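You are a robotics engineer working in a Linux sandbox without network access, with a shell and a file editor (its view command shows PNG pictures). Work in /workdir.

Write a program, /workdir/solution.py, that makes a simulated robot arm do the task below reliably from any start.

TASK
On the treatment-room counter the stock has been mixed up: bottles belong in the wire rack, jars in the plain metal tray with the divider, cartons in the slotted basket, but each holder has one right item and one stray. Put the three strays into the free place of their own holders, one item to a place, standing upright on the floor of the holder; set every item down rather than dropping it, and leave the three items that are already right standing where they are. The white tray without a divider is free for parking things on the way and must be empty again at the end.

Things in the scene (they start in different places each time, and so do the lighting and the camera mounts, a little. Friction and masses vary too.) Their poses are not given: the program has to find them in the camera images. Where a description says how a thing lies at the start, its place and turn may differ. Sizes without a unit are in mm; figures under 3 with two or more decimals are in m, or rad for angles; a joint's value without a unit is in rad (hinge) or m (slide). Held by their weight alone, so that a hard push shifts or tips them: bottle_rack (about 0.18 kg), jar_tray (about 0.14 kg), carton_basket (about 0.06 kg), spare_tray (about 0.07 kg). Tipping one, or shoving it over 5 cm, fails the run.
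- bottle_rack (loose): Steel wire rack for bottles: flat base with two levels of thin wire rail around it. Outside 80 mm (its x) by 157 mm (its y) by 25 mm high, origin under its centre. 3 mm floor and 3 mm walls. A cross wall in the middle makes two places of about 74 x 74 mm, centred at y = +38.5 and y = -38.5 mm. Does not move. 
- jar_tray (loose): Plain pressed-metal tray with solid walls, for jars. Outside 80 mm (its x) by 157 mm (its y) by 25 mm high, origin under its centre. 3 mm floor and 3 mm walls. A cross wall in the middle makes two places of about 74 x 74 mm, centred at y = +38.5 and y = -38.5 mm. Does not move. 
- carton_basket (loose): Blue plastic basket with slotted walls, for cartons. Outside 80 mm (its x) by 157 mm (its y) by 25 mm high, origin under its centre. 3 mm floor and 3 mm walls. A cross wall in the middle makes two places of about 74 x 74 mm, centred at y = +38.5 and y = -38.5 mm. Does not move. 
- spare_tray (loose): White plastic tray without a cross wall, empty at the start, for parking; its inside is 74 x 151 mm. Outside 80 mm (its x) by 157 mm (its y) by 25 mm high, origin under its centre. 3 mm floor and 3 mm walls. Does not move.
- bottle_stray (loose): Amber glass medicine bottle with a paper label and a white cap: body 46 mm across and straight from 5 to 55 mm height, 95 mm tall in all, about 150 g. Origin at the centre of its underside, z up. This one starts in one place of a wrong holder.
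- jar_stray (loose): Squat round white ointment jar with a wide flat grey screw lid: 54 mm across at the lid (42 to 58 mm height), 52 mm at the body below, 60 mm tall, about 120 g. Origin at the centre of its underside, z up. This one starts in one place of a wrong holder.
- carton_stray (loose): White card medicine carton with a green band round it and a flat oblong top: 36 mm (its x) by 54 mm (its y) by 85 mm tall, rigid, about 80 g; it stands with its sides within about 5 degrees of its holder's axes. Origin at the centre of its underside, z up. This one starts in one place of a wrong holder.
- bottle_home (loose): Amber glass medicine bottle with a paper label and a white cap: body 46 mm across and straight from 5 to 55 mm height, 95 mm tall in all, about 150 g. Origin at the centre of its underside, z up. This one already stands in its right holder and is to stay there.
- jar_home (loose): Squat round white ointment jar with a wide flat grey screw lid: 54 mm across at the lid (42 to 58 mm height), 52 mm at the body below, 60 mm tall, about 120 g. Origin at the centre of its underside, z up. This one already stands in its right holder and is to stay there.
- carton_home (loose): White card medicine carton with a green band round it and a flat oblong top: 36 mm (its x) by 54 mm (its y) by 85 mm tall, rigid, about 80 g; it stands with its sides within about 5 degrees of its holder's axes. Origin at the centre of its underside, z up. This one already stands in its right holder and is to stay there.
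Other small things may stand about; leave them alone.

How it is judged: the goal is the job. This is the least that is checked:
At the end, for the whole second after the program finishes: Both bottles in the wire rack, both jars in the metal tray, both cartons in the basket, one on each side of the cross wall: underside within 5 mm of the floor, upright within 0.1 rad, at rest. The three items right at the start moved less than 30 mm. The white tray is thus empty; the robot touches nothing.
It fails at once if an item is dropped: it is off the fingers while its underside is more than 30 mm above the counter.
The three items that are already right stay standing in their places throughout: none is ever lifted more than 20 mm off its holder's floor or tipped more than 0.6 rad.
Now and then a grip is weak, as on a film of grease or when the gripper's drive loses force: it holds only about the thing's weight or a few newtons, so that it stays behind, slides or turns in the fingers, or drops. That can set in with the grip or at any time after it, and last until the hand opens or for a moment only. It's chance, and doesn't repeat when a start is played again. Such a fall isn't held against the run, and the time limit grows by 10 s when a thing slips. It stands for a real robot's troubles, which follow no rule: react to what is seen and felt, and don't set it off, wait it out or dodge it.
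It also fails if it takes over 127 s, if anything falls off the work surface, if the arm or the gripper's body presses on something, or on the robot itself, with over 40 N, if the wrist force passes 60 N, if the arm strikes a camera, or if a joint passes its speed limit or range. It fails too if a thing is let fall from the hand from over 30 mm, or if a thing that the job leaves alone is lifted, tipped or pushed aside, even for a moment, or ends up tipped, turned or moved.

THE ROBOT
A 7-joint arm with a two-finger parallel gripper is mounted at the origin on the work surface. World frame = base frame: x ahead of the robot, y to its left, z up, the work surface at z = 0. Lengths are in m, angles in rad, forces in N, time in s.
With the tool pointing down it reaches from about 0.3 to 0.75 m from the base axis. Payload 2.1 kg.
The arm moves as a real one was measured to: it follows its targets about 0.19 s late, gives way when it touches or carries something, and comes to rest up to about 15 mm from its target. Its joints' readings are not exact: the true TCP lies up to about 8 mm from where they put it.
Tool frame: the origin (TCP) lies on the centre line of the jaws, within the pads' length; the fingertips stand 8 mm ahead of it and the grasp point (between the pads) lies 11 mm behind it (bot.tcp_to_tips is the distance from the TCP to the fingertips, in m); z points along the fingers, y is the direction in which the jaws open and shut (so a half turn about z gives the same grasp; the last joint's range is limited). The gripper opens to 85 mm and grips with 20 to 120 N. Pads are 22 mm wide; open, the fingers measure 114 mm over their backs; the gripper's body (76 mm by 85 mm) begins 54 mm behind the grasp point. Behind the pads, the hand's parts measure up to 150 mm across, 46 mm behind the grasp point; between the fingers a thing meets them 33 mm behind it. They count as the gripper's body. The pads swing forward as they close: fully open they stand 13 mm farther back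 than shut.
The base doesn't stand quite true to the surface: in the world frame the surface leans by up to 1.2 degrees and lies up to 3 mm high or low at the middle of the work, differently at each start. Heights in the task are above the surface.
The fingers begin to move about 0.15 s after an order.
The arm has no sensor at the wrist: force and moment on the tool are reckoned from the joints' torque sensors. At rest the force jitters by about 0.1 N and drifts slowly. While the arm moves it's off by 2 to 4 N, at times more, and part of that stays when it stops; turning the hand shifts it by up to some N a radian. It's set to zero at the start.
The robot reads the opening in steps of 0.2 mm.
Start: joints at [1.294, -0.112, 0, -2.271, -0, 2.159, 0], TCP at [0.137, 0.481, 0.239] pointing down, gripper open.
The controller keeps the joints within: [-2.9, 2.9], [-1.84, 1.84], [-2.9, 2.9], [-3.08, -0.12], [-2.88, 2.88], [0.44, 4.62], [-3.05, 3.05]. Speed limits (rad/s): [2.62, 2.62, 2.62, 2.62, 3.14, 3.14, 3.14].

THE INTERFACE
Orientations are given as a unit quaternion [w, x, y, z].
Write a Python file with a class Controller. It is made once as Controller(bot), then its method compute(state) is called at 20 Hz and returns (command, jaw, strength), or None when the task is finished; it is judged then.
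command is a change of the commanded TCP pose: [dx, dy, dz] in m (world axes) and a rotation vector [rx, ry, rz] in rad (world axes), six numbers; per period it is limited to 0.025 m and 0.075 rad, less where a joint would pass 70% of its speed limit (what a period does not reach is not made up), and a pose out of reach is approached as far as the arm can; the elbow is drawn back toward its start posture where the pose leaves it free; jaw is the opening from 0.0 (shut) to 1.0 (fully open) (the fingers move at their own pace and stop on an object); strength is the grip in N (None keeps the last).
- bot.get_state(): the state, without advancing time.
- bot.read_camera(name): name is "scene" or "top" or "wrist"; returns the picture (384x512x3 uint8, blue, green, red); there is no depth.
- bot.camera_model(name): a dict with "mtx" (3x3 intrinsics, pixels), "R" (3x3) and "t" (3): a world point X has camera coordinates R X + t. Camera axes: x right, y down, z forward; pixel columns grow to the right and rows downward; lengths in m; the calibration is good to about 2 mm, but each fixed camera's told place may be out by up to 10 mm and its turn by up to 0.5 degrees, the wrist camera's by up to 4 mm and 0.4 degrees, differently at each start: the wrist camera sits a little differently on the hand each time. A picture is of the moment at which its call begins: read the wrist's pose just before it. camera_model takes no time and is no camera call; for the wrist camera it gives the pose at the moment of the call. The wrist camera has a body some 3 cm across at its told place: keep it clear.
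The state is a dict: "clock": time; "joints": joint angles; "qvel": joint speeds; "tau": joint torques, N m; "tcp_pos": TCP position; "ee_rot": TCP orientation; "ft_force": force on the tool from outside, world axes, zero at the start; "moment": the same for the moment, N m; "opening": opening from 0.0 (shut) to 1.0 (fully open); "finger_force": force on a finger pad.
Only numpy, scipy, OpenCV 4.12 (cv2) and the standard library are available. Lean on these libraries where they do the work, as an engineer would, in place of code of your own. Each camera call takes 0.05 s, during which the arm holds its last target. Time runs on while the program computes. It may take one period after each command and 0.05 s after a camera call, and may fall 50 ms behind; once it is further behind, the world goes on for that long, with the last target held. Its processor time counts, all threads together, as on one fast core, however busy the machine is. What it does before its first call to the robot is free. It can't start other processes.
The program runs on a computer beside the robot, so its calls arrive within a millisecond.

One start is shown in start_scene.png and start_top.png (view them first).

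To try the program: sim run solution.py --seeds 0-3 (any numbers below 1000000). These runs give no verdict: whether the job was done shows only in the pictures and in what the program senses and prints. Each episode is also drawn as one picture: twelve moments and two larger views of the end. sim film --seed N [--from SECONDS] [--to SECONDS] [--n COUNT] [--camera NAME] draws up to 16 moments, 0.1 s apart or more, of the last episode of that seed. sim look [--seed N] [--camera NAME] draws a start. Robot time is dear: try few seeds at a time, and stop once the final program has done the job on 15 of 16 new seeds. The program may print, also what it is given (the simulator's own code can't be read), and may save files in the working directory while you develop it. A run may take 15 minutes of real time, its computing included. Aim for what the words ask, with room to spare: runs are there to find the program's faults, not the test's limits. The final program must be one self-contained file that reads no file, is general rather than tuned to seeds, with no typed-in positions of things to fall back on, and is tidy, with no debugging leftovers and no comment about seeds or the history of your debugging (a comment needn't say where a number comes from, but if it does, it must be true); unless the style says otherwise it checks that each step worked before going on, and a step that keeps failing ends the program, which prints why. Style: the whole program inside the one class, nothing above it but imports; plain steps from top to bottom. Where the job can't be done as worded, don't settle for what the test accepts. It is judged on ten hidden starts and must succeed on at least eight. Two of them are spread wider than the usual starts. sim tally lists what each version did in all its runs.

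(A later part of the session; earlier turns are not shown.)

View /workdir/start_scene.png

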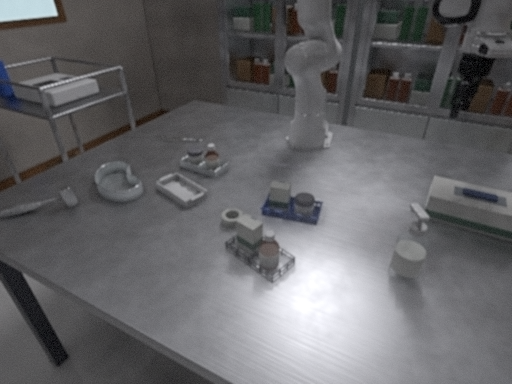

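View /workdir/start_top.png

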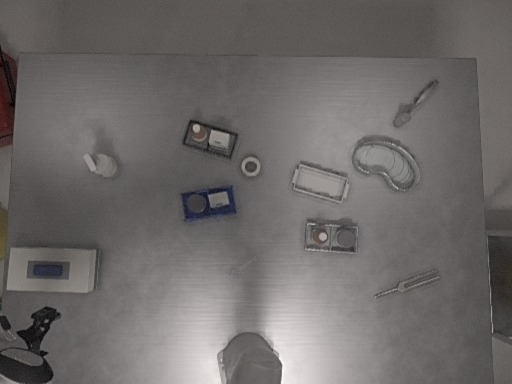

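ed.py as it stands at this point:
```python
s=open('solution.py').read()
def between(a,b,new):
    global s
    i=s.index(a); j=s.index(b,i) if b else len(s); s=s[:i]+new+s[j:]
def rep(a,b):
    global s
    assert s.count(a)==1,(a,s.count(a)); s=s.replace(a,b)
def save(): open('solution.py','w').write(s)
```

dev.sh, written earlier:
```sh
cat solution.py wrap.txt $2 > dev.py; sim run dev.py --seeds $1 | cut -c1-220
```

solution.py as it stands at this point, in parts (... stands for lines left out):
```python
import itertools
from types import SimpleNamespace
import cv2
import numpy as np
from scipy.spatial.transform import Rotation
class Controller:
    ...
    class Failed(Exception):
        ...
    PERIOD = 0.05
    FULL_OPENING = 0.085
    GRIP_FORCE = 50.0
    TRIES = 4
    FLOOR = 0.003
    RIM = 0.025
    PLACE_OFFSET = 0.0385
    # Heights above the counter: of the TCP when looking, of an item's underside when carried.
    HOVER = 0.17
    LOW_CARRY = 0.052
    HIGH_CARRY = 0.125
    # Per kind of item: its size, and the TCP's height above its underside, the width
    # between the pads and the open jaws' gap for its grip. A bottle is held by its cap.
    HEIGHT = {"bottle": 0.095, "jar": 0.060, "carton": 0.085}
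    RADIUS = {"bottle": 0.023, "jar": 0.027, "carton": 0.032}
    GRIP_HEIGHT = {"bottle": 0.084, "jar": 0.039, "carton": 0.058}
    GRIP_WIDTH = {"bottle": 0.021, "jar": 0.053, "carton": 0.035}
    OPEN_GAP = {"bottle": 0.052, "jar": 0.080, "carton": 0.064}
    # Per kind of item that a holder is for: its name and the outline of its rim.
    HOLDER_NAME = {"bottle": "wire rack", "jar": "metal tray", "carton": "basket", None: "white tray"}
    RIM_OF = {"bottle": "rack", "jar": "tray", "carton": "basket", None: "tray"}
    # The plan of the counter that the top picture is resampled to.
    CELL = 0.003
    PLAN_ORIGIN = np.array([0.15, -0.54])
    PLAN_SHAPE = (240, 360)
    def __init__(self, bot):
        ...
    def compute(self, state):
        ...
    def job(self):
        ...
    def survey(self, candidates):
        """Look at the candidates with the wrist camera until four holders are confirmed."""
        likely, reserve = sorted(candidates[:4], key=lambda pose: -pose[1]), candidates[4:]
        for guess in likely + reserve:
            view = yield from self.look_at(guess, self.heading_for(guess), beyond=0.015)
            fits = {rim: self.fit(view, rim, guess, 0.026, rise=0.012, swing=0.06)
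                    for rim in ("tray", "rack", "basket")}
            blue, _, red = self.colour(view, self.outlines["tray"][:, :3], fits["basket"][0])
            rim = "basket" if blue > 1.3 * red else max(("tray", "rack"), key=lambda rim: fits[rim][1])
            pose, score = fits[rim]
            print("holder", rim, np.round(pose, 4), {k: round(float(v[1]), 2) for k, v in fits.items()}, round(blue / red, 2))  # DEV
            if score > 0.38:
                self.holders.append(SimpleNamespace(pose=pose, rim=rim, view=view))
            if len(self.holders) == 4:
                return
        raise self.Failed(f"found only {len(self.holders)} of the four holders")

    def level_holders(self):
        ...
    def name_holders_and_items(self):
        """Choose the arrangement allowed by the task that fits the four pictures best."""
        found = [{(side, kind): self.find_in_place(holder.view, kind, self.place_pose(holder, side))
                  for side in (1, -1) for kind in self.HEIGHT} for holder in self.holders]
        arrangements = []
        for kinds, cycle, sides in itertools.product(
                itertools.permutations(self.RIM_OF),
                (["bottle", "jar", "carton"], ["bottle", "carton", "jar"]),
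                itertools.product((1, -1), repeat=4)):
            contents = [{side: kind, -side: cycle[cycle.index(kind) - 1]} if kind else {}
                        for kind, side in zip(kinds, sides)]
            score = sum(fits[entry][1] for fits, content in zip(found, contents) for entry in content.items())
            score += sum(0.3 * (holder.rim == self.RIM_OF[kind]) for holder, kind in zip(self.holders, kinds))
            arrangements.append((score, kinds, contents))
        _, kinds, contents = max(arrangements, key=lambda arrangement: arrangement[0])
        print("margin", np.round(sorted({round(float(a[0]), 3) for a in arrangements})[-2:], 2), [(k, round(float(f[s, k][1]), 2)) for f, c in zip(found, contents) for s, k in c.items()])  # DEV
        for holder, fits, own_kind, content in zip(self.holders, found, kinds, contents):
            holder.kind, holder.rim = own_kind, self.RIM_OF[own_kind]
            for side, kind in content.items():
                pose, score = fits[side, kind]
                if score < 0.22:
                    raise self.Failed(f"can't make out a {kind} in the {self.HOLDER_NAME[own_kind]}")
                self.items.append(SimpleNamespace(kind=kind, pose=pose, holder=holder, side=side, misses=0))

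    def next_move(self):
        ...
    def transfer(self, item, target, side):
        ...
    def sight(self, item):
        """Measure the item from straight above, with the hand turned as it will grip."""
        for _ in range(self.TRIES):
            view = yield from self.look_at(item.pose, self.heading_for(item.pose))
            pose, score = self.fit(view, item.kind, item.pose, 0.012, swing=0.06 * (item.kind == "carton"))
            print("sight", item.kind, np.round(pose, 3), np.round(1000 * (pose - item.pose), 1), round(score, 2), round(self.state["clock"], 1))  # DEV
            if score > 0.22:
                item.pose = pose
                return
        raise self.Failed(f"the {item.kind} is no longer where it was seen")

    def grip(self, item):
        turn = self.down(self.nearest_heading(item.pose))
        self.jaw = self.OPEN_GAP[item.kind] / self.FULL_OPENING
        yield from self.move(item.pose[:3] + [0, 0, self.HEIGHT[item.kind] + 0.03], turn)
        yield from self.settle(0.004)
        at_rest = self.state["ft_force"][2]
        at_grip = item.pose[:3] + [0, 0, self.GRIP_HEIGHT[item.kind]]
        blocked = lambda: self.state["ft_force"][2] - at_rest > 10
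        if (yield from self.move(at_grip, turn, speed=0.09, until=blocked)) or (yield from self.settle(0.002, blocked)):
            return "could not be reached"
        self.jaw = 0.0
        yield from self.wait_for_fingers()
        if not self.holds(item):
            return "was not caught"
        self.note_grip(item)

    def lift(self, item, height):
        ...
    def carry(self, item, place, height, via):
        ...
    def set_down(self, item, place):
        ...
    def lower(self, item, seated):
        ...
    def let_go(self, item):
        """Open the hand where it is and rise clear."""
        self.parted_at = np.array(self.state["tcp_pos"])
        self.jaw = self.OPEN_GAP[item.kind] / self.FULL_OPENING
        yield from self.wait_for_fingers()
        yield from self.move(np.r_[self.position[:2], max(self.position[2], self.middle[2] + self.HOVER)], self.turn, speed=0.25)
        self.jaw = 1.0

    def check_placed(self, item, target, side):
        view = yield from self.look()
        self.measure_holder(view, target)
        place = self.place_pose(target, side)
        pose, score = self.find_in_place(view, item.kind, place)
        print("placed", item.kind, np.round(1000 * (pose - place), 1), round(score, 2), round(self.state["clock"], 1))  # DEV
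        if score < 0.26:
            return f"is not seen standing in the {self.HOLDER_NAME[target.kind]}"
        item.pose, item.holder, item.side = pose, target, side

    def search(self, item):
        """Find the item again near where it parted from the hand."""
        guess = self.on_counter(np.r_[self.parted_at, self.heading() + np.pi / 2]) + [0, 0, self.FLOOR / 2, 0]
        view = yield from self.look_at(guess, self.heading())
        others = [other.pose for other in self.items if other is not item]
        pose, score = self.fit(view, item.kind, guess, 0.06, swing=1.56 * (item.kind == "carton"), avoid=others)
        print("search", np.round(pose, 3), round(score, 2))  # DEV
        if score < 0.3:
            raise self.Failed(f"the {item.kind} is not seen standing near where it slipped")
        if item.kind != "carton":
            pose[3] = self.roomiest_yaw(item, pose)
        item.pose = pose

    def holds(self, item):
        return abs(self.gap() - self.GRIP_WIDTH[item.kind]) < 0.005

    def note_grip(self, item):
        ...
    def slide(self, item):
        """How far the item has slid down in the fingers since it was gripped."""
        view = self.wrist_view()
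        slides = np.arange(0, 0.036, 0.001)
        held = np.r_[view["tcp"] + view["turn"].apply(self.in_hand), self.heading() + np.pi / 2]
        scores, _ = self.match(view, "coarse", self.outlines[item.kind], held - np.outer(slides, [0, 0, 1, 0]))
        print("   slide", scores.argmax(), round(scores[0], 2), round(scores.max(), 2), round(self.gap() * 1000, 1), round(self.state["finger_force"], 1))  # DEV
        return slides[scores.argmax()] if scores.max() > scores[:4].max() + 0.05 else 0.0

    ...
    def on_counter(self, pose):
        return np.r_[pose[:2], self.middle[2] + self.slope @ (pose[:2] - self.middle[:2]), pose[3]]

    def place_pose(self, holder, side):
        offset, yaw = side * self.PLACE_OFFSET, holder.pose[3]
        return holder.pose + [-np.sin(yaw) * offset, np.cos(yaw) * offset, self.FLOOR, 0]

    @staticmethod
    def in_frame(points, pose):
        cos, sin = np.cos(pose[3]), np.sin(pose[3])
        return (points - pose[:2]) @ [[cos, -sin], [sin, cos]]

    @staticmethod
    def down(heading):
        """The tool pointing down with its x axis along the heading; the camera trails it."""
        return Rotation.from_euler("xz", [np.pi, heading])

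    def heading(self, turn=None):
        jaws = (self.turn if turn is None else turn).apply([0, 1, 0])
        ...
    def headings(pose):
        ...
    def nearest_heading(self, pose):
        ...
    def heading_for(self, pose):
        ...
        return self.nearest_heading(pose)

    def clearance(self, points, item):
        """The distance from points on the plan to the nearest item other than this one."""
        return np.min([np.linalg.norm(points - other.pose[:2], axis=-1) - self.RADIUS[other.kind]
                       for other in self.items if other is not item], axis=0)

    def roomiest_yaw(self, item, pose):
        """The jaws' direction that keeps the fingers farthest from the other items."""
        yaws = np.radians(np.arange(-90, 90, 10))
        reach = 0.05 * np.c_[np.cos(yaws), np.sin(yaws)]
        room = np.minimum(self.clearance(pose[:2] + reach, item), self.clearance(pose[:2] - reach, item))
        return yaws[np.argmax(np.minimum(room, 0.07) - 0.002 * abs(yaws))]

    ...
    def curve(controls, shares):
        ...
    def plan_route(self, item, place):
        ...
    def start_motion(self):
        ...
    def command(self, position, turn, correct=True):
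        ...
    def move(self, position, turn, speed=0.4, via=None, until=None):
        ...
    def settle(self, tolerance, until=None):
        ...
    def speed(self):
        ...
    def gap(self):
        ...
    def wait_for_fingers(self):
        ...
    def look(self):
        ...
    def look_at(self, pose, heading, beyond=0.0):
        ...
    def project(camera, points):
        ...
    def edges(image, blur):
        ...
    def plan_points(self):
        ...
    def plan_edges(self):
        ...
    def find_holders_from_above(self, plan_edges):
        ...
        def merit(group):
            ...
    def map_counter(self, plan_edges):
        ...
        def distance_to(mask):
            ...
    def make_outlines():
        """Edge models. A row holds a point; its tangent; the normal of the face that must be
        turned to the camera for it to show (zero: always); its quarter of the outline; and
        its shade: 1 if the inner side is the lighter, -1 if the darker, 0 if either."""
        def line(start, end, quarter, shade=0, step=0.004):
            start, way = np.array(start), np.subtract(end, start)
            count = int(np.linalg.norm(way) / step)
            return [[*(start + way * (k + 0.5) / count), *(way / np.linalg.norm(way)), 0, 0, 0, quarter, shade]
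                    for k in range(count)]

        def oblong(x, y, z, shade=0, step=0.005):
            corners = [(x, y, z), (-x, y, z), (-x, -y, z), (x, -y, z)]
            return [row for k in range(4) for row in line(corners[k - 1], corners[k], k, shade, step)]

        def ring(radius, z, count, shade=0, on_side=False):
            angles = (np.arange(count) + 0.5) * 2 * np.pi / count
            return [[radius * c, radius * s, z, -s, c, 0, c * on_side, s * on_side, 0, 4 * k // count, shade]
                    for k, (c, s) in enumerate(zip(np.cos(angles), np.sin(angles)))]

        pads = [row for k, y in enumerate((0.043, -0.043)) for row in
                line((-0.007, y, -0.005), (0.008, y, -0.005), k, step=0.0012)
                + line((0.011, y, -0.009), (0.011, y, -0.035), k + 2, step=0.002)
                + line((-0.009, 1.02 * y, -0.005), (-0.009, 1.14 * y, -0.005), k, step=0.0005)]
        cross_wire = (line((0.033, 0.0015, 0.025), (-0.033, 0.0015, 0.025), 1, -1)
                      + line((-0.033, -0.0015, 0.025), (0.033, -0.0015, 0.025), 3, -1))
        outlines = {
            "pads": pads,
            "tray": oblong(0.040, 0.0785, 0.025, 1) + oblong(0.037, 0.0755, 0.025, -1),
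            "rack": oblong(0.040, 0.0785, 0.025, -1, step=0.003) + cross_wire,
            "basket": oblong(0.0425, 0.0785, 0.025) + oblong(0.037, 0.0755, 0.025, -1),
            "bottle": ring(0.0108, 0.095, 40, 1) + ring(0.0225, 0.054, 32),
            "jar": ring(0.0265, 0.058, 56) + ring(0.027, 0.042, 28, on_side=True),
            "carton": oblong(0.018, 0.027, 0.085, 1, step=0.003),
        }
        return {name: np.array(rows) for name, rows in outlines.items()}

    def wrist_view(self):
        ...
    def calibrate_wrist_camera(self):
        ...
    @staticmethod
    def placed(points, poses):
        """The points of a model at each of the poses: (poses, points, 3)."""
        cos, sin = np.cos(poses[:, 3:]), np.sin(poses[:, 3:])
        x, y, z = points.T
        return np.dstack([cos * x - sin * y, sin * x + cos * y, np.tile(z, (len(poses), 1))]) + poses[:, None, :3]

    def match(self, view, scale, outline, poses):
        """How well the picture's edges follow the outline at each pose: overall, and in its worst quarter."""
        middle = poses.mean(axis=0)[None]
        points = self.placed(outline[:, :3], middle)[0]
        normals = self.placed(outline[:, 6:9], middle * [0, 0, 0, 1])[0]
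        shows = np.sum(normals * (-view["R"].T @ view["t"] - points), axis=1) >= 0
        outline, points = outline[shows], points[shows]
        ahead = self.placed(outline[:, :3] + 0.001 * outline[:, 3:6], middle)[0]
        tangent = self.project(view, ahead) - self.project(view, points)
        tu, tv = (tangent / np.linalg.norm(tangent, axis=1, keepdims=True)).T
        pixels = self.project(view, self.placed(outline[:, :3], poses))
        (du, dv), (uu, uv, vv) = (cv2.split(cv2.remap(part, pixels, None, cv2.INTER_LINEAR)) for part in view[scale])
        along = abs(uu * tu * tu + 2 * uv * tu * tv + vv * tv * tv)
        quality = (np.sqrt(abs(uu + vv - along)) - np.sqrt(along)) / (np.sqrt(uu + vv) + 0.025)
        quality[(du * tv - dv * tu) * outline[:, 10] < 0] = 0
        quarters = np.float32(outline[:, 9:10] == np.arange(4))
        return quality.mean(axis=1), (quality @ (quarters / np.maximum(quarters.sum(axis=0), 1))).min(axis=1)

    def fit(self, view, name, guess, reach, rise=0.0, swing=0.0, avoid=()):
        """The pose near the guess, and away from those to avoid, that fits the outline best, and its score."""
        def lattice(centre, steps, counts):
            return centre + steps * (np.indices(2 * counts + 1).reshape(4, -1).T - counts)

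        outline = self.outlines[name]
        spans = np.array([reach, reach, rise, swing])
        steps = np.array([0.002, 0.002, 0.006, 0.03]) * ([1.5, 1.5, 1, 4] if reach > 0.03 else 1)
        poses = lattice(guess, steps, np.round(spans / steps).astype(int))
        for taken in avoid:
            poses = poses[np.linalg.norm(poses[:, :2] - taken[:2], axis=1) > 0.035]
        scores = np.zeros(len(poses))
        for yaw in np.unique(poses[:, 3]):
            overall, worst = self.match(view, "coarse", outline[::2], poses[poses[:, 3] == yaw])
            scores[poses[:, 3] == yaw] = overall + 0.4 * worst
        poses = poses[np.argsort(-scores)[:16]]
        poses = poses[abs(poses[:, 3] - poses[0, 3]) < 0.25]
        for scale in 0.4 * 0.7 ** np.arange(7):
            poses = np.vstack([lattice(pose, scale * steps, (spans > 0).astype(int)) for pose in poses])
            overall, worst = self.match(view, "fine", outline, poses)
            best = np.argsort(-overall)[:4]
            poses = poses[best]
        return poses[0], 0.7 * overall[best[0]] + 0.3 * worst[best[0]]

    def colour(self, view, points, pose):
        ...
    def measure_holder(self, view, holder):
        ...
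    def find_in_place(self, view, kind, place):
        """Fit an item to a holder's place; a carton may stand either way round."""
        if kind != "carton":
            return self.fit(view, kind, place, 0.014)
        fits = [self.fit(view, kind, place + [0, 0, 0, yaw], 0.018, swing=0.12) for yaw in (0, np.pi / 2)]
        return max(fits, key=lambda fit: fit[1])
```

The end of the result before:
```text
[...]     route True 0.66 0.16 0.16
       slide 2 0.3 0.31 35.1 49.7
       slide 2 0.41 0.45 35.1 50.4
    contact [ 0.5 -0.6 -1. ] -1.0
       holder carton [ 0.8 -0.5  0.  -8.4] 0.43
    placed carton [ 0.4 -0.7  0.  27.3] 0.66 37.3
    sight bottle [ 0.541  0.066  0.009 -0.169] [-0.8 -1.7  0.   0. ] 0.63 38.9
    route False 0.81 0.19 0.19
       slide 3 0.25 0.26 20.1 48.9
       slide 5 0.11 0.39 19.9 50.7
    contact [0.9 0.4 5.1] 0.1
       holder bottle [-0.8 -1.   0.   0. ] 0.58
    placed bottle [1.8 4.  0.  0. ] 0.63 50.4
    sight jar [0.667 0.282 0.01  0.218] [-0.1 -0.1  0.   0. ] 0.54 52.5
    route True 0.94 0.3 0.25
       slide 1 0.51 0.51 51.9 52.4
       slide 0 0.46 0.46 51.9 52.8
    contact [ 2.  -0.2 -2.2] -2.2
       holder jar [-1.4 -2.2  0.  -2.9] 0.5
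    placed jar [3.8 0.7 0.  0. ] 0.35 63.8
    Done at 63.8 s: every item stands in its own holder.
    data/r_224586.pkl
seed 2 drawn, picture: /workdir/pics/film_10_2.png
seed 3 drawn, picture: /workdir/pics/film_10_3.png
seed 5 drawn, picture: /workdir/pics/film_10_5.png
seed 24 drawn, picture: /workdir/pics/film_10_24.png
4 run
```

```bash
cd /workdir; ls -la data; cat > sh2.py <<'E'
import pickle,sys,cv2,numpy as np
ims=[]
for a in sys.argv[1:]:
    f,*ts=a.split(':'); pics,log=pickle.load(open(f'data/r_{f}.pkl','rb'))
    for t in ts:
        p=min([p for p in pics if p[0]=='wrist'],key=lambda p:abs(p[1]['clock']-float(t)))
        im=cv2.resize(p[3][30:350,156:356],None,fx=2,fy=2,interpolation=cv2.INTER_CUBIC); cv2.putText(im,'%s %.1f'%(f,p[1]['clock']),(5,20),0,.6,(0,255,255),2); ims.append(im)
while len(ims)%4: ims.append(ims[0]*0)
cv2.imwrite('v1.png',np.vstack([np.hstack(ims[i:i+4]) for i in range(0,len(ims),4)]))
E
sed -i "s/%(time.time()%1e6)/%(time.time()*100%1e7)/" wrap.txt; python3 sh2.py 224588:4.8:10:25.7:30.5:33.6 224584:40.1:4 224586:63.7
```

View /workdir/v1.png

```text
total 124020
drwxr-xr-x 2 agent agent     4096 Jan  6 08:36 .
drwxr-xr-x 5 agent agent     4096 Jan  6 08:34 ..
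-rw-r--r-- 1 agent agent  5408840 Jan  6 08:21 p2_1799223693669977433.pkl
-rw-r--r-- 1 agent agent  5442413 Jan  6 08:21 p2_1799223695171209640.pkl
-rw-r--r-- 1 agent agent  5447723 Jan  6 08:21 p2_1799223695751353655.pkl
-rw-r--r-- 1 agent agent 12531200 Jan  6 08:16 probe_1799223383846868582.pkl
-rw-r--r-- 1 agent agent 22087387 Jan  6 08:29 r_224163.pkl
-rw-r--r-- 1 agent agent 22113444 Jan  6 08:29 r_224164.pkl
-rw-r--r-- 1 agent agent 17371789 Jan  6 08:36 r_224584.pkl
-rw-r--r-- 1 agent agent 17342148 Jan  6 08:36 r_224586.pkl
-rw-r--r-- 1 agent agent 19222798 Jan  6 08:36 r_224588.pkl
```

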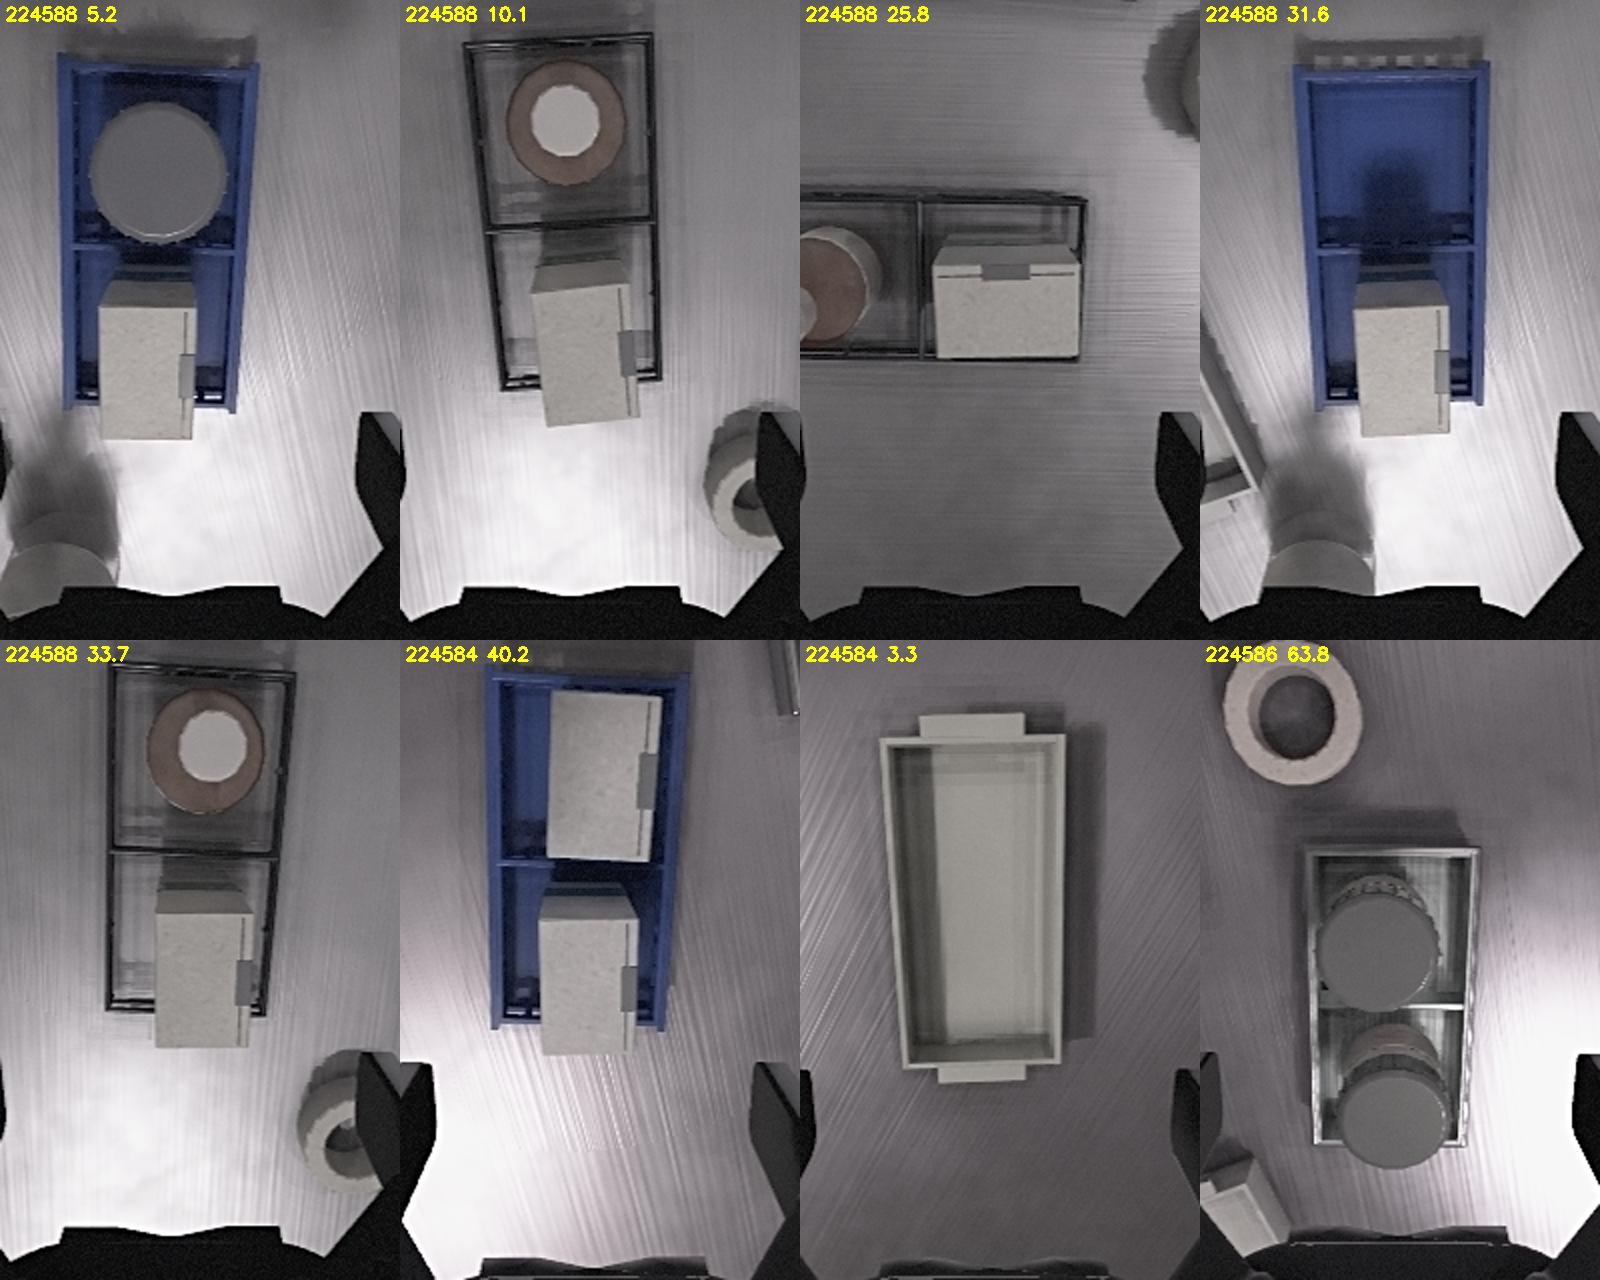

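```bash
cd /workdir; python3 - <<'E'
from ed import *
rep('oblong(0.018, 0.027, 0.085, 1, step=0.003)','oblong(0.018, 0.027, 0.085, step=0.003)')
rep('''        return {name: np.array(rows) for name, rows in outlines.items()}''','''        plain_faces = {
            "bottle": ring(0.006, 0.095, 8),
            "jar": ring(0.020, 0.060, 20) + ring(0.010, 0.060, 8),
            "carton": oblong(0.008, 0.023, 0.085, step=0.003),
        }
        return {name: (np.array(rows), np.array(plain_faces.get(name, []))) for name, rows in outlines.items()}''')
rep('''its shade: 1 if the inner side is the lighter, -1 if the darker, 0 if either."""''','''its shade: 1 if the inner side is the lighter, -1 if the darker, 0 if either.
        With each go points on the thing's top at which there should be no edge."""''')
rep('''    def match(self, view, scale, outline, poses):
        """How well the picture's edges follow the outline at each pose: overall, and in its worst quarter."""
''','''    def match(self, view, scale, name, poses):
        """How well the picture's edges follow the outline at each pose: overall, and in its worst quarter."""
        outline, plain = (rows[::2 if scale == "coarse" else 1] for rows in self.outlines[name])
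''')
rep('''        quarters = np.float32(outline''','''        if len(plain):
            products = cv2.remap(view[scale][1], self.project(view, self.placed(plain[:, :3], poses)), None, cv2.INTER_LINEAR)
            steepness = np.sqrt(products[..., 0] + products[..., 2])
            quality -= np.maximum(steepness / (steepness + 0.025) - 0.35, 0).mean(axis=1, keepdims=True)
        quarters = np.float32(outline''')
rep('''        outline = self.outlines[name]
''','')
rep('"coarse", outline[::2], poses[','"coarse", name, poses[')
rep('"fine", outline, poses)','"fine", name, poses)')
rep('"coarse", self.outlines[item.kind], held','"coarse", item.kind, held')
rep('self.outlines["tray"][:, :3]','self.outlines["tray"][0][:, :3]')
rep('''        fits = [self.fit(view, kind, place + [0, 0, 0, yaw], 0.018, swing=0.12) for yaw in (0, np.pi / 2)]
        return max(fits, key=lambda fit: fit[1])''','''        lengthwise, crosswise = (self.fit(view, kind, place + [0, 0, 0, yaw], 0.018, swing=0.12) for yaw in (0, np.pi / 2))
        return crosswise if crosswise[1] > lengthwise[1] + 0.1 else lengthwise''')
# grip choice
between("    def roomiest_yaw","    @staticmethod\n    def curve",'''    def choose_grip(self, item):
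        """Turn the jaws so that the fingers keep clear of the other items; square to the holder if that does."""
        turns = np.radians([0, 90] if item.kind == "carton" else np.arange(-90, 90, 10))
        reach = 0.05 * np.c_[np.cos(item.pose[3] + turns), np.sin(item.pose[3] + turns)]
        room = np.minimum(self.clearance(item.pose[:2] + reach, item), self.clearance(item.pose[:2] - reach, item))
        item.grip_turn = turns[np.argmax(np.minimum(room, 0.025) - 0.004 * abs(turns))]
        item.width = self.CARTON_LENGTH if item.kind == "carton" and item.grip_turn else self.GRIP_WIDTH[item.kind]
        return item.pose + [0, 0, 0, item.grip_turn]

''')
rep('''        if item.kind != "carton":
            pose[3] = self.roomiest_yaw(item, pose)
''','')
rep("self.look_at(item.pose, self.heading_for(item.pose))","self.look_at(item.pose, self.heading_for(self.choose_grip(item)))")
rep("self.nearest_heading(item.pose))","self.nearest_heading(item.pose + [0, 0, 0, item.grip_turn]))")
import ed
ed.s=ed.s.replace("self.jaw = self.OPEN_GAP[item.kind] / self.FULL_OPENING","self.jaw = (item.width + self.JAW_ROOM) / self.FULL_OPENING")
rep("self.GRIP_WIDTH[item.kind]) < 0.005","item.width) < 0.005")
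rep('''    OPEN_GAP = {"bottle": 0.052, "jar": 0.080, "carton": 0.064}
''','''    CARTON_LENGTH = 0.053
''')
rep("    TRIES = 4","    JAW_ROOM = 0.029\n    TRIES = 4")
between("    # Per kind of item: its size","    HEIGHT =",'''    # Per kind of item: its size, and for its grip the TCP's height above its underside
    # and the width that the fingers read. A bottle is held by its cap.
''')
rep("view[\"turn\"].apply(self.in_hand), self.heading() + np.pi / 2]","view[\"turn\"].apply(self.in_hand), self.heading() + np.pi / 2 - item.grip_turn]")
save()
E
cat > off5.py <<'E'
import pickle,glob,cv2,numpy as np,time,sys
from solution import Controller
class B:
    def camera_model(s,n): return s.cam
    def get_state(s): return s.st
    def read_camera(s,n): s.i+=1; return s.ims[(s.i-1)%len(s.ims)]
for f in sys.argv[1:] or sorted(glob.glob('data/r_*'))+sorted(glob.glob('data/p2_*')):
    pics=pickle.load(open(f,'rb'))[0]; b=B(); c=Controller(b); b.i=0
    W=[p for p in pics if p[0]=='wrist']; T=[p for p in pics if p[0]=='top'][:3]
    def use(p): b.st,b.cam,b.ims=p[1],p[2],[p[3]]
    use(W[0]); c.state=b.st; c.start_motion(); print(f); c.calibrate_wrist_camera()
    b.cam=T[0][2]; b.ims=[t[3] for t in T]; H=c.find_holders_from_above(c.plan_edges())
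    def look_at(pose,*a,**k):
        use(min(W[1:5],key=lambda p:np.linalg.norm(p[1]['tcp_pos'][:2]-pose[:2]))); return c.wrist_view(); yield
    c.look_at=look_at; list(c.survey(H)); c.level_holders(); c.name_holders_and_items()
    print('   ',[(i.kind[0],np.round((i.pose-c.place_pose(i.holder,i.side))[[0,1,3]]*[1000,1000,57]).astype(int).tolist()) for i in c.items])
    sp=[h for h in c.holders if h.kind is None][0]; print('    empty',[round(float(max(c.find_in_place(sp.view,k,c.place_pose(sp,s))[1] for s in (1,0,-1))),2) for k in c.HEIGHT])
E
OMP_NUM_THREADS=1 python3 off5.py | grep -v '^holder\|^shift'
```

```text
data/r_224163.pkl
margin [4.24 5.06] [('bottle', 0.54), ('carton', 0.73), ('carton', 0.86), ('jar', 0.56), ('jar', 0.58), ('bottle', 0.59)]
    [('b', [-3, -4, 0]), ('c', [-3, 4, 2]), ('c', [-1, -3, 4]), ('j', [-1, -2, 0]), ('j', [-5, 3, 0]), ('b', [5, -3, 0])]
    empty [0.14, 0.21, 0.27]
data/r_224164.pkl
margin [4.29 4.93] [('carton', 0.7), ('jar', 0.66), ('bottle', 0.51), ('carton', 0.82), ('jar', 0.45), ('bottle', 0.61)]
    [('c', [2, 4, 1]), ('j', [1, -1, 0]), ('b', [-4, 0, 0]), ('c', [1, 1, -1]), ('j', [-2, 0, 0]), ('b', [-2, 1, 0])]
    empty [0.13, 0.22, 0.27]
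data/r_224584.pkl
margin [4.32 5.05] [('carton', 0.86), ('jar', 0.55), ('jar', 0.48), ('bottle', 0.6), ('bottle', 0.49), ('carton', 0.87)]
    [('c', [-6, 3, -1]), ('j', [1, -5, 0]), ('j', [0, -1, 0]), ('b', [-6, 5, 0]), ('b', [0, -2, 0]), ('c', [-4, -1, 0])]
    empty [0.14, 0.2, 0.35]
data/r_224586.pkl
margin [4.27 4.94] [('jar', 0.43), ('bottle', 0.64), ('bottle', 0.62), ('carton', 0.77), ('carton', 0.78), ('jar', 0.48)]
    [('j', [-2, 4, 0]), ('b', [0, -1, 0]), ('b', [0, -4, 0]), ('c', [2, -4, 4]), ('c', [-1, -4, -4]), ('j', [-2, 4, 0])]
    empty [0.13, 0.19, 0.3]
data/r_224588.pkl
margin [4.21 4.88] [('carton', 0.7), ('jar', 0.64), ('jar', 0.47), ('bottle', 0.63), ('bottle', 0.69), ('carton', 0.55)]
    [('c', [-3, -1, 1]), ('j', [-2, 3, 0]), ('j', [-4, -2, 0]), ('b', [-5, -1, 0]), ('b', [-3, -4, 0]), ('c', [-5, 3, 2])]
    empty [0.11, 0.19, 0.3]
data/p2_1799223693669977433.pkl
/workdir/solution.py:90: RuntimeWarning: invalid value encountered in scalar divide
  print("holder", rim, np.round(pose, 4), {k: round(float(v[1]), 2) for k, v in fits.items()}, round(blue / red, 2))  # DEV
Traceback (most recent call last):
  File "/workdir/off5.py", line 15, in <module>
    c.look_at=look_at; list(c.survey(H)); c.level_holders(); c.name_holders_and_items()
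                       ~~~~^^^^^^^^^^^^^
  File "/workdir/solution.py", line 95, in survey
    raise self.Failed(f"found only {len(self.holders)} of the four holders")
solution.Controller.Failed: found only 3 of the four holders
```

```bash
cd /workdir; python3 - <<'E'
from ed import *
rep('''    CARTON_LENGTH = 0.053
''','''    CARTON_LENGTH = 0.053
    # The least score of an outline's fit at which the item counts as seen.
    SEEN = {"bottle": 0.26, "jar": 0.27, "carton": 0.38}
''')
rep("if score < 0.22:","if score < self.SEEN[kind] - 0.05:")
rep("if score > 0.22:","if score > self.SEEN[item.kind] - 0.05:")
rep("if score < 0.26:","if score < self.SEEN[item.kind]:")
rep("if score < 0.3:","if score < self.SEEN[item.kind] + 0.05:")
save()
E
bash dev.sh 7-14 > o.txt; grep -v 'holder \|^    shift\|route\|drawn' o.txt | awk '/slide/{if($2>4||$6<45)print;next}1'
```

```text
seed 7: ran (61.88 s, 3.12 s of it while the program computed)
  peaks (forces smoothed over 0.04 s; joint_speed as a share of its limit): {'wrist_N': 9.63, 'joint_speed': 0.4}
  printed:
    margin [4.29 5.08] [('jar', 0.55), ('bottle', 0.56), ('bottle', 0.54), ('carton', 0.86), ('carton', 0.84), ('jar', 0.52)]
    sight jar [ 0.433 -0.07   0.007  0.245] [ 0.4 -0.1  0.   0. ] 0.58 11.9
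       slide 15 0.16 0.21 52.1 36.8
       slide 16 0.1 0.23 51.9 51.2
    contact [ 0.7 -1.6  1.5] -14.5
    placed jar [-2.  2.  0.  0.] 0.5 21.8
    sight carton [ 0.632  0.209  0.013 -0.168] [-0.5 -0.8  0.  10.5] 0.78 23.9
       slide 5 0.26 0.41 35.1 49.8
       slide 6 0.15 0.64 34.9 52.7
    contact [0.6 0.4 4.2] -1.8
    placed carton [-2.5 -0.8  0.   0.9] 0.82 34.2
    sight bottle [ 0.502  0.301  0.014 -0.136] [1.4 0.  0.  0. ] 0.57 36.2
       slide 35 0.13 0.17 20.3 48.9
    contact [0.9 0.9 2.7] 2.7
    placed bottle [3.3 8.4 0.  0. ] 0.57 46.2
    sight jar [ 0.589 -0.121  0.006  0.419] [ 0.3 -0.9  0.   0. ] 0.5 48.0
    contact [-0.1 -0.  -0.8] -0.8
    placed jar [ 4.7 -0.1  0.   0. ] 0.4 60.5
    Done at 60.5 s: every item stands in its own holder.
    data/r_2474548.pkl
seed 8: ran (99.18 s, 3.18 s of it while the program computed)
  peaks (forces smoothed over 0.04 s; joint_speed as a share of its limit): {'wrist_N': 8.67, 'joint_speed': 0.39}
  printed:
    margin [4.18 4.79] [('bottle', 0.43), ('carton', 0.79), ('carton', 0.72), ('jar', 0.71), ('jar', 0.49), ('bottle', 0.45)]
    sight jar [ 0.458 -0.125  0.009 -0.073] [-1.2 -0.4  0.   0. ] 0.63 11.6
       slide 23 0.19 0.35 51.7 52.3
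    19.0 s: the jar slid in the fingers on lifting.
    search [ 0.458 -0.126  0.008  3.068] 0.66
    sight jar [ 0.458 -0.127  0.008  3.068] [-0.5 -0.1  0.   0. ] 0.63 23.1
       slide 25 0.22 0.32 51.7 52.3
    30.9 s: the jar slid in the fingers on lifting.
    search [ 0.458 -0.128  0.008  3.068] 0.66
    sight jar [ 0.457 -0.128  0.008  3.068] [-0.7 -0.3  0.   0. ] 0.62 35.0
       slide 24 0.24 0.32 51.7 52.3
    42.7 s: the jar slid in the fingers on lifting.
    search [ 0.458 -0.129  0.008  3.068] 0.65
    sight jar [ 0.457 -0.132  0.008  3.068] [-0.2 -3.1  0.   0. ] 0.6 47.4
       slide 25 0.22 0.27 51.7 52.2
       slide 10 0.26 0.33 51.7 52.5
    contact [1.  0.4 3.8] 3.8
    placed jar [3.1 1.7 0.  0. ] 0.47 59.3
    sight carton [0.691 0.074 0.006 0.154] [-0.4 -0.5  0.  -1. ] 0.72 61.0
    contact [ 0.5 -0.8 -2.4] -2.4
    placed carton [ 0.5 -2.1  0.   9.5] 0.74 74.9
    sight bottle [ 0.581 -0.058  0.008 -0.159] [0.1 0.1 0.  0. ] 0.47 76.3
    contact [ 2.2 -0.5  3.7] 3.7
    placed bottle [2.  3.5 0.  0. ] 0.48 85.9
    sight jar [ 0.501  0.204  0.005 -0.285] [1.9 2.3 0.  0. ] 0.44 87.5
    contact [ 1.3  0.4 -0.4] -0.4
    placed jar [ 1.2 -2.3  0.   0. ] 0.52 97.7
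    Done at 97.7 s: every item stands in its own holder.
    data/r_2478724.pkl
seed 9: ran (84.38 s, 3.23 s of it while the program computed)
  peaks (forces smoothed over 0.04 s; joint_speed as a share of its limit): {'wrist_N': 9.67, 'joint_speed': 0.42}
  printed:
    margin [3.73 4.34] [('bottle', 0.29), ('carton', 0.68), ('jar', 0.47), ('bottle', 0.46), ('carton', 0.84), ('jar', 0.39)]
    sight jar [ 0.455 -0.158  0.011  0.307] [-1.4  0.9  0.   0. ] 0.38 11.6
    17.2 s: the jar slipped from the fingers on lifting.
    search [ 0.459 -0.154  0.009  3.449] 0.44
    sight jar [ 0.459 -0.155  0.009  3.449] [ 0.4 -0.6  0.   0. ] 0.48 21.1
    contact [ 2.5 -0.7  4.7] 4.7
    placed jar [1.8 0.9 0.  0. ] 0.5 31.3
    sight carton [0.46  0.233 0.001 0.279] [-1.  -0.8  0.  10.9] 0.59 32.7
       slide 11 0.19 0.3 35.1 49.8
    40.5 s: the carton slid in the fingers on lifting.
    search [0.461 0.236 0.    3.418] 0.62
    sight carton [0.462 0.235 0.    3.429] [ 0.  -0.8  0.  10.8] 0.58 45.3
    contact [ 0.6 -0.1 -1.6] -1.6
    placed carton [  1.2  -5.2   0.  -31.3] 0.47 56.4
    sight bottle [ 0.701 -0.127  0.006 -0.296] [0.6 0.  0.  0. ] 0.44 58.5
    contact [1.1 0.9 4.8] 4.8
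    placed bottle [3.1 4.  0.  0. ] 0.57 71.1
    sight jar [0.554 0.092 0.003 0.366] [ 1.5 -0.5  0.   0. ] 0.39 72.5
    contact [ 2.3 -0.4  0.3] 0.3
    placed jar [3.  0.3 0.  0. ] 0.34 82.9
    Done at 82.9 s: every item stands in its own holder.
    data/r_2477665.pkl
seed 10: ran (61.19 s, 3.19 s of it while the program computed)
  peaks (forces smoothed over 0.04 s; joint_speed as a share of its limit): {'wrist_N': 6.89, 'joint_speed': 0.38}
  printed:
    margin [4.44 5.23] [('carton', 0.75), ('jar', 0.68), ('jar', 0.46), ('bottle', 0.68), ('bottle', 0.67), ('carton', 0.79)]
    sight jar [0.68  0.124 0.01  0.255] [-0.8 -0.9  0.   0. ] 0.62 12.8
    contact [1.1 0.5 5.1] 5.1
    placed jar [1.9 4.5 0.  0. ] 0.53 22.3
    sight carton [ 0.494 -0.133  0.004 -0.255] [ 0.3 -0.3  0.   5.7] 0.83 23.9
    contact [ 0.5  0.  -3.7] -3.7
    placed carton [  1.5  -0.2   0.  -10.9] 0.82 35.3
    sight bottle [ 0.51   0.073  0.01  -0.093] [-1.6 -0.6  0.   0. ] 0.56 36.9
       slide 34 0.1 0.17 20.7 36.7
    contact [ 1.8 -0.3  4.5] -29.5
    placed bottle [3.3 2.6 0.  0. ] 0.58 46.6
    sight jar [ 0.665 -0.045  0.006  0.269] [ 0.2 -0.7  0.   0. ] 0.53 48.1
    contact [ 0.3  1.  -2.7] -2.7
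    placed jar [4.3 0.3 0.  0. ] 0.38 59.8
    Done at 59.8 s: every item stands in its own holder.
    data/r_2473743.pkl
seed 11: ran (70.62 s, 3.02 s of it while the program computed)
  peaks (forces smoothed over 0.04 s; joint_speed as a share of its limit): {'wrist_N': 8.16, 'joint_speed': 0.41}
  printed:
    margin [4.12 4.84] [('bottle', 0.48), ('carton', 0.78), ('carton', 0.81), ('jar', 0.52), ('jar', 0.37), ('bottle', 0.67)]
    sight jar [ 0.529  0.218  0.006 -0.241] [ 0.8 -2.5  0.   0. ] 0.54 17.2
    contact [0.3 0.  6.1] 6.1
    placed jar [-3.1 -8.1  0.   0. ] 0.51 30.8
    sight carton [ 0.636  0.153  0.005 -0.335] [  0.8  -0.3   0.  -23.8] 0.39 33.2
    contact [ 0.4  0.6 -1.2] -1.2
    placed carton [-1.6  1.2  0.  49. ] 0.74 44.1
    sight bottle [ 0.507 -0.259  0.009  0.023] [-1.1  1.2  0.   0. ] 0.5 46.4
       slide 7 0.01 0.13 20.1 48.9
    contact [0.9 0.1 3.1] 3.1
    placed bottle [-0.8 -3.2  0.   0. ] 0.51 57.5
    sight jar [ 0.625 -0.298  0.008 -0.285] [ 0.1 -0.3  0.   0. ] 0.5 59.8
    contact [ 1.9 -1.4  2.2] 2.2
    placed jar [-0.2 -0.1  0.   0. ] 0.41 69.2
    Done at 69.2 s: every item stands in its own holder.
    data/r_2483086.pkl
seed 12: ran (64.51 s, 3.11 s of it while the program computed)
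  peaks (forces smoothed over 0.04 s; joint_speed as a share of its limit): {'wrist_N': 8.62, 'joint_speed': 0.43}
  printed:
    margin [4.16 5.01] [('carton', 0.65), ('jar', 0.68), ('bottle', 0.67), ('carton', 0.59), ('jar', 0.57), ('bottle', 0.65)]
    sight jar [ 0.556  0.088  0.01  -0.255] [-0.4 -2.6  0.   0. ] 0.57 12.0
       slide 16 0.27 0.34 51.7 52.6
    contact [ 1.1 -0.7  0.7] 0.7
    placed jar [1.1 2.7 0.  0. ] 0.48 22.6
    sight carton [ 0.688  0.159  0.011 -0.143] [ 0.6 -0.   0.  -5.2] 0.63 24.8
    contact [ 0.7  0.4 -0.8] -0.8
    placed carton [1.9 0.4 0.  4.1] 0.67 36.7
    sight bottle [ 0.603 -0.162  0.012  0.04 ] [-1.4 -1.7  0.   0. ] 0.54 38.4
       slide 15 0.15 0.28 19.9 51.4
    contact [1.2 0.2 4.4] -10.6
    placed bottle [ 0.3 -0.2  0.   0. ] 0.57 50.4
    sight jar [ 0.443 -0.098  0.01   0.449] [ 0.6 -0.6  0.   0. ] 0.56 52.3
    contact [ 2.1 -0.3  3.7] 3.7
    placed jar [3.1 0.6 0.  0. ] 0.48 63.1
    Done at 63.1 s: every item stands in its own holder.
    data/r_2482501.pkl
seed 13: ran (63.66 s, 3.01 s of it while the program computed)
  peaks (forces smoothed over 0.04 s; joint_speed as a share of its limit): {'wrist_N': 7.09, 'joint_speed': 0.38}
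  printed:
    margin [4.04 4.41] [('bottle', 0.64), ('carton', 0.62), ('jar', 0.44), ('bottle', 0.24), ('carton', 0.58), ('jar', 0.68)]
    sight jar [ 0.506 -0.178  0.006 -0.334] [-1.5 -0.2  0.   0. ] 0.55 11.9
    contact [ 1.7 -0.9  1.3] 1.3
    placed jar [ 2.4 -1.8  0.   0. ] 0.52 21.8
    sight carton [ 0.453  0.199  0.007 -0.071] [ 0.2 -0.1  0.  -5.6] 0.64 23.9
    contact [0.7 0.1 0.6] 0.6
    placed carton [ 2.4  0.   0.  -8.4] 0.83 35.9
    sight bottle [0.566 0.187 0.006 0.232] [ 0.7 -0.1  0.   0. ] 0.34 37.9
    contact [0.2 1.  0.7] 0.7
    placed bottle [2.4 3.8 0.  0. ] 0.4 47.7
    sight jar [ 0.69  -0.185  0.005 -0.012] [-0.3 -0.7  0.   0. ] 0.52 50.0
    contact [2.7 0.4 3.7] 3.7
    placed jar [3.4 1.5 0.  0. ] 0.46 62.2
    Done at 62.2 s: every item stands in its own holder.
    data/r_2485493.pkl
seed 14: ran (91.0 s, 3.25 s of it while the program computed)
  peaks (forces smoothed over 0.04 s; joint_speed as a share of its limit): {'wrist_N': 7.82, 'joint_speed': 0.44}
  printed:
    margin [4.33 4.96] [('carton', 0.7), ('jar', 0.66), ('jar', 0.47), ('bottle', 0.48), ('bottle', 0.68), ('carton', 0.78)]
    sight jar [0.616 0.1   0.009 0.164] [-0.4 -3.7  0.   0. ] 0.6 12.9
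       slide 27 0.2 0.33 51.9 52.4
    21.7 s: the jar slid in the fingers on lifting.
    search [0.618 0.104 0.008 3.306] 0.58
    sight jar [0.618 0.104 0.008 3.306] [0.2 0.4 0.  0. ] 0.59 25.5
    contact [1.  0.1 2.3] 2.3
    placed jar [3.2 1.2 0.  0. ] 0.43 37.7
    sight carton [ 0.4   -0.163  0.007  0.187] [ 0.  -0.2  0.   0. ] 0.79 39.5
    contact [ 1.3  0.1 -0.8] -0.8
    placed carton [ -5.4   0.5   0.  -52.6] 0.75 51.3
    sight bottle [ 0.451  0.154  0.008 -0.288] [0.6 0.1 0.  0. ] 0.49 52.8
    57.3 s: the bottle slipped from the fingers on lifting.
    search [0.455 0.154 0.006 2.854] 0.49
    sight bottle [0.455 0.153 0.006 2.854] [ 0.1 -1.1  0.   0. ] 0.49 61.9
       slide 7 -0.1 -0.03 20.3 49.1
    contact [ 1.  -0.   1.8] 1.8
    placed bottle [-0.6  2.8  0.   0. ] 0.52 73.8
    sight jar [ 0.665 -0.205  0.009  0.039] [-1.4 -0.1  0.   0. ] 0.48 75.8
    contact [ 0.2 -0.2 -4.6] -4.6
    placed jar [ 5.2 -1.4  0.   0. ] 0.4 89.6
    Done at 89.6 s: every item stands in its own holder.
    data/r_2490289.pkl
8 run
```

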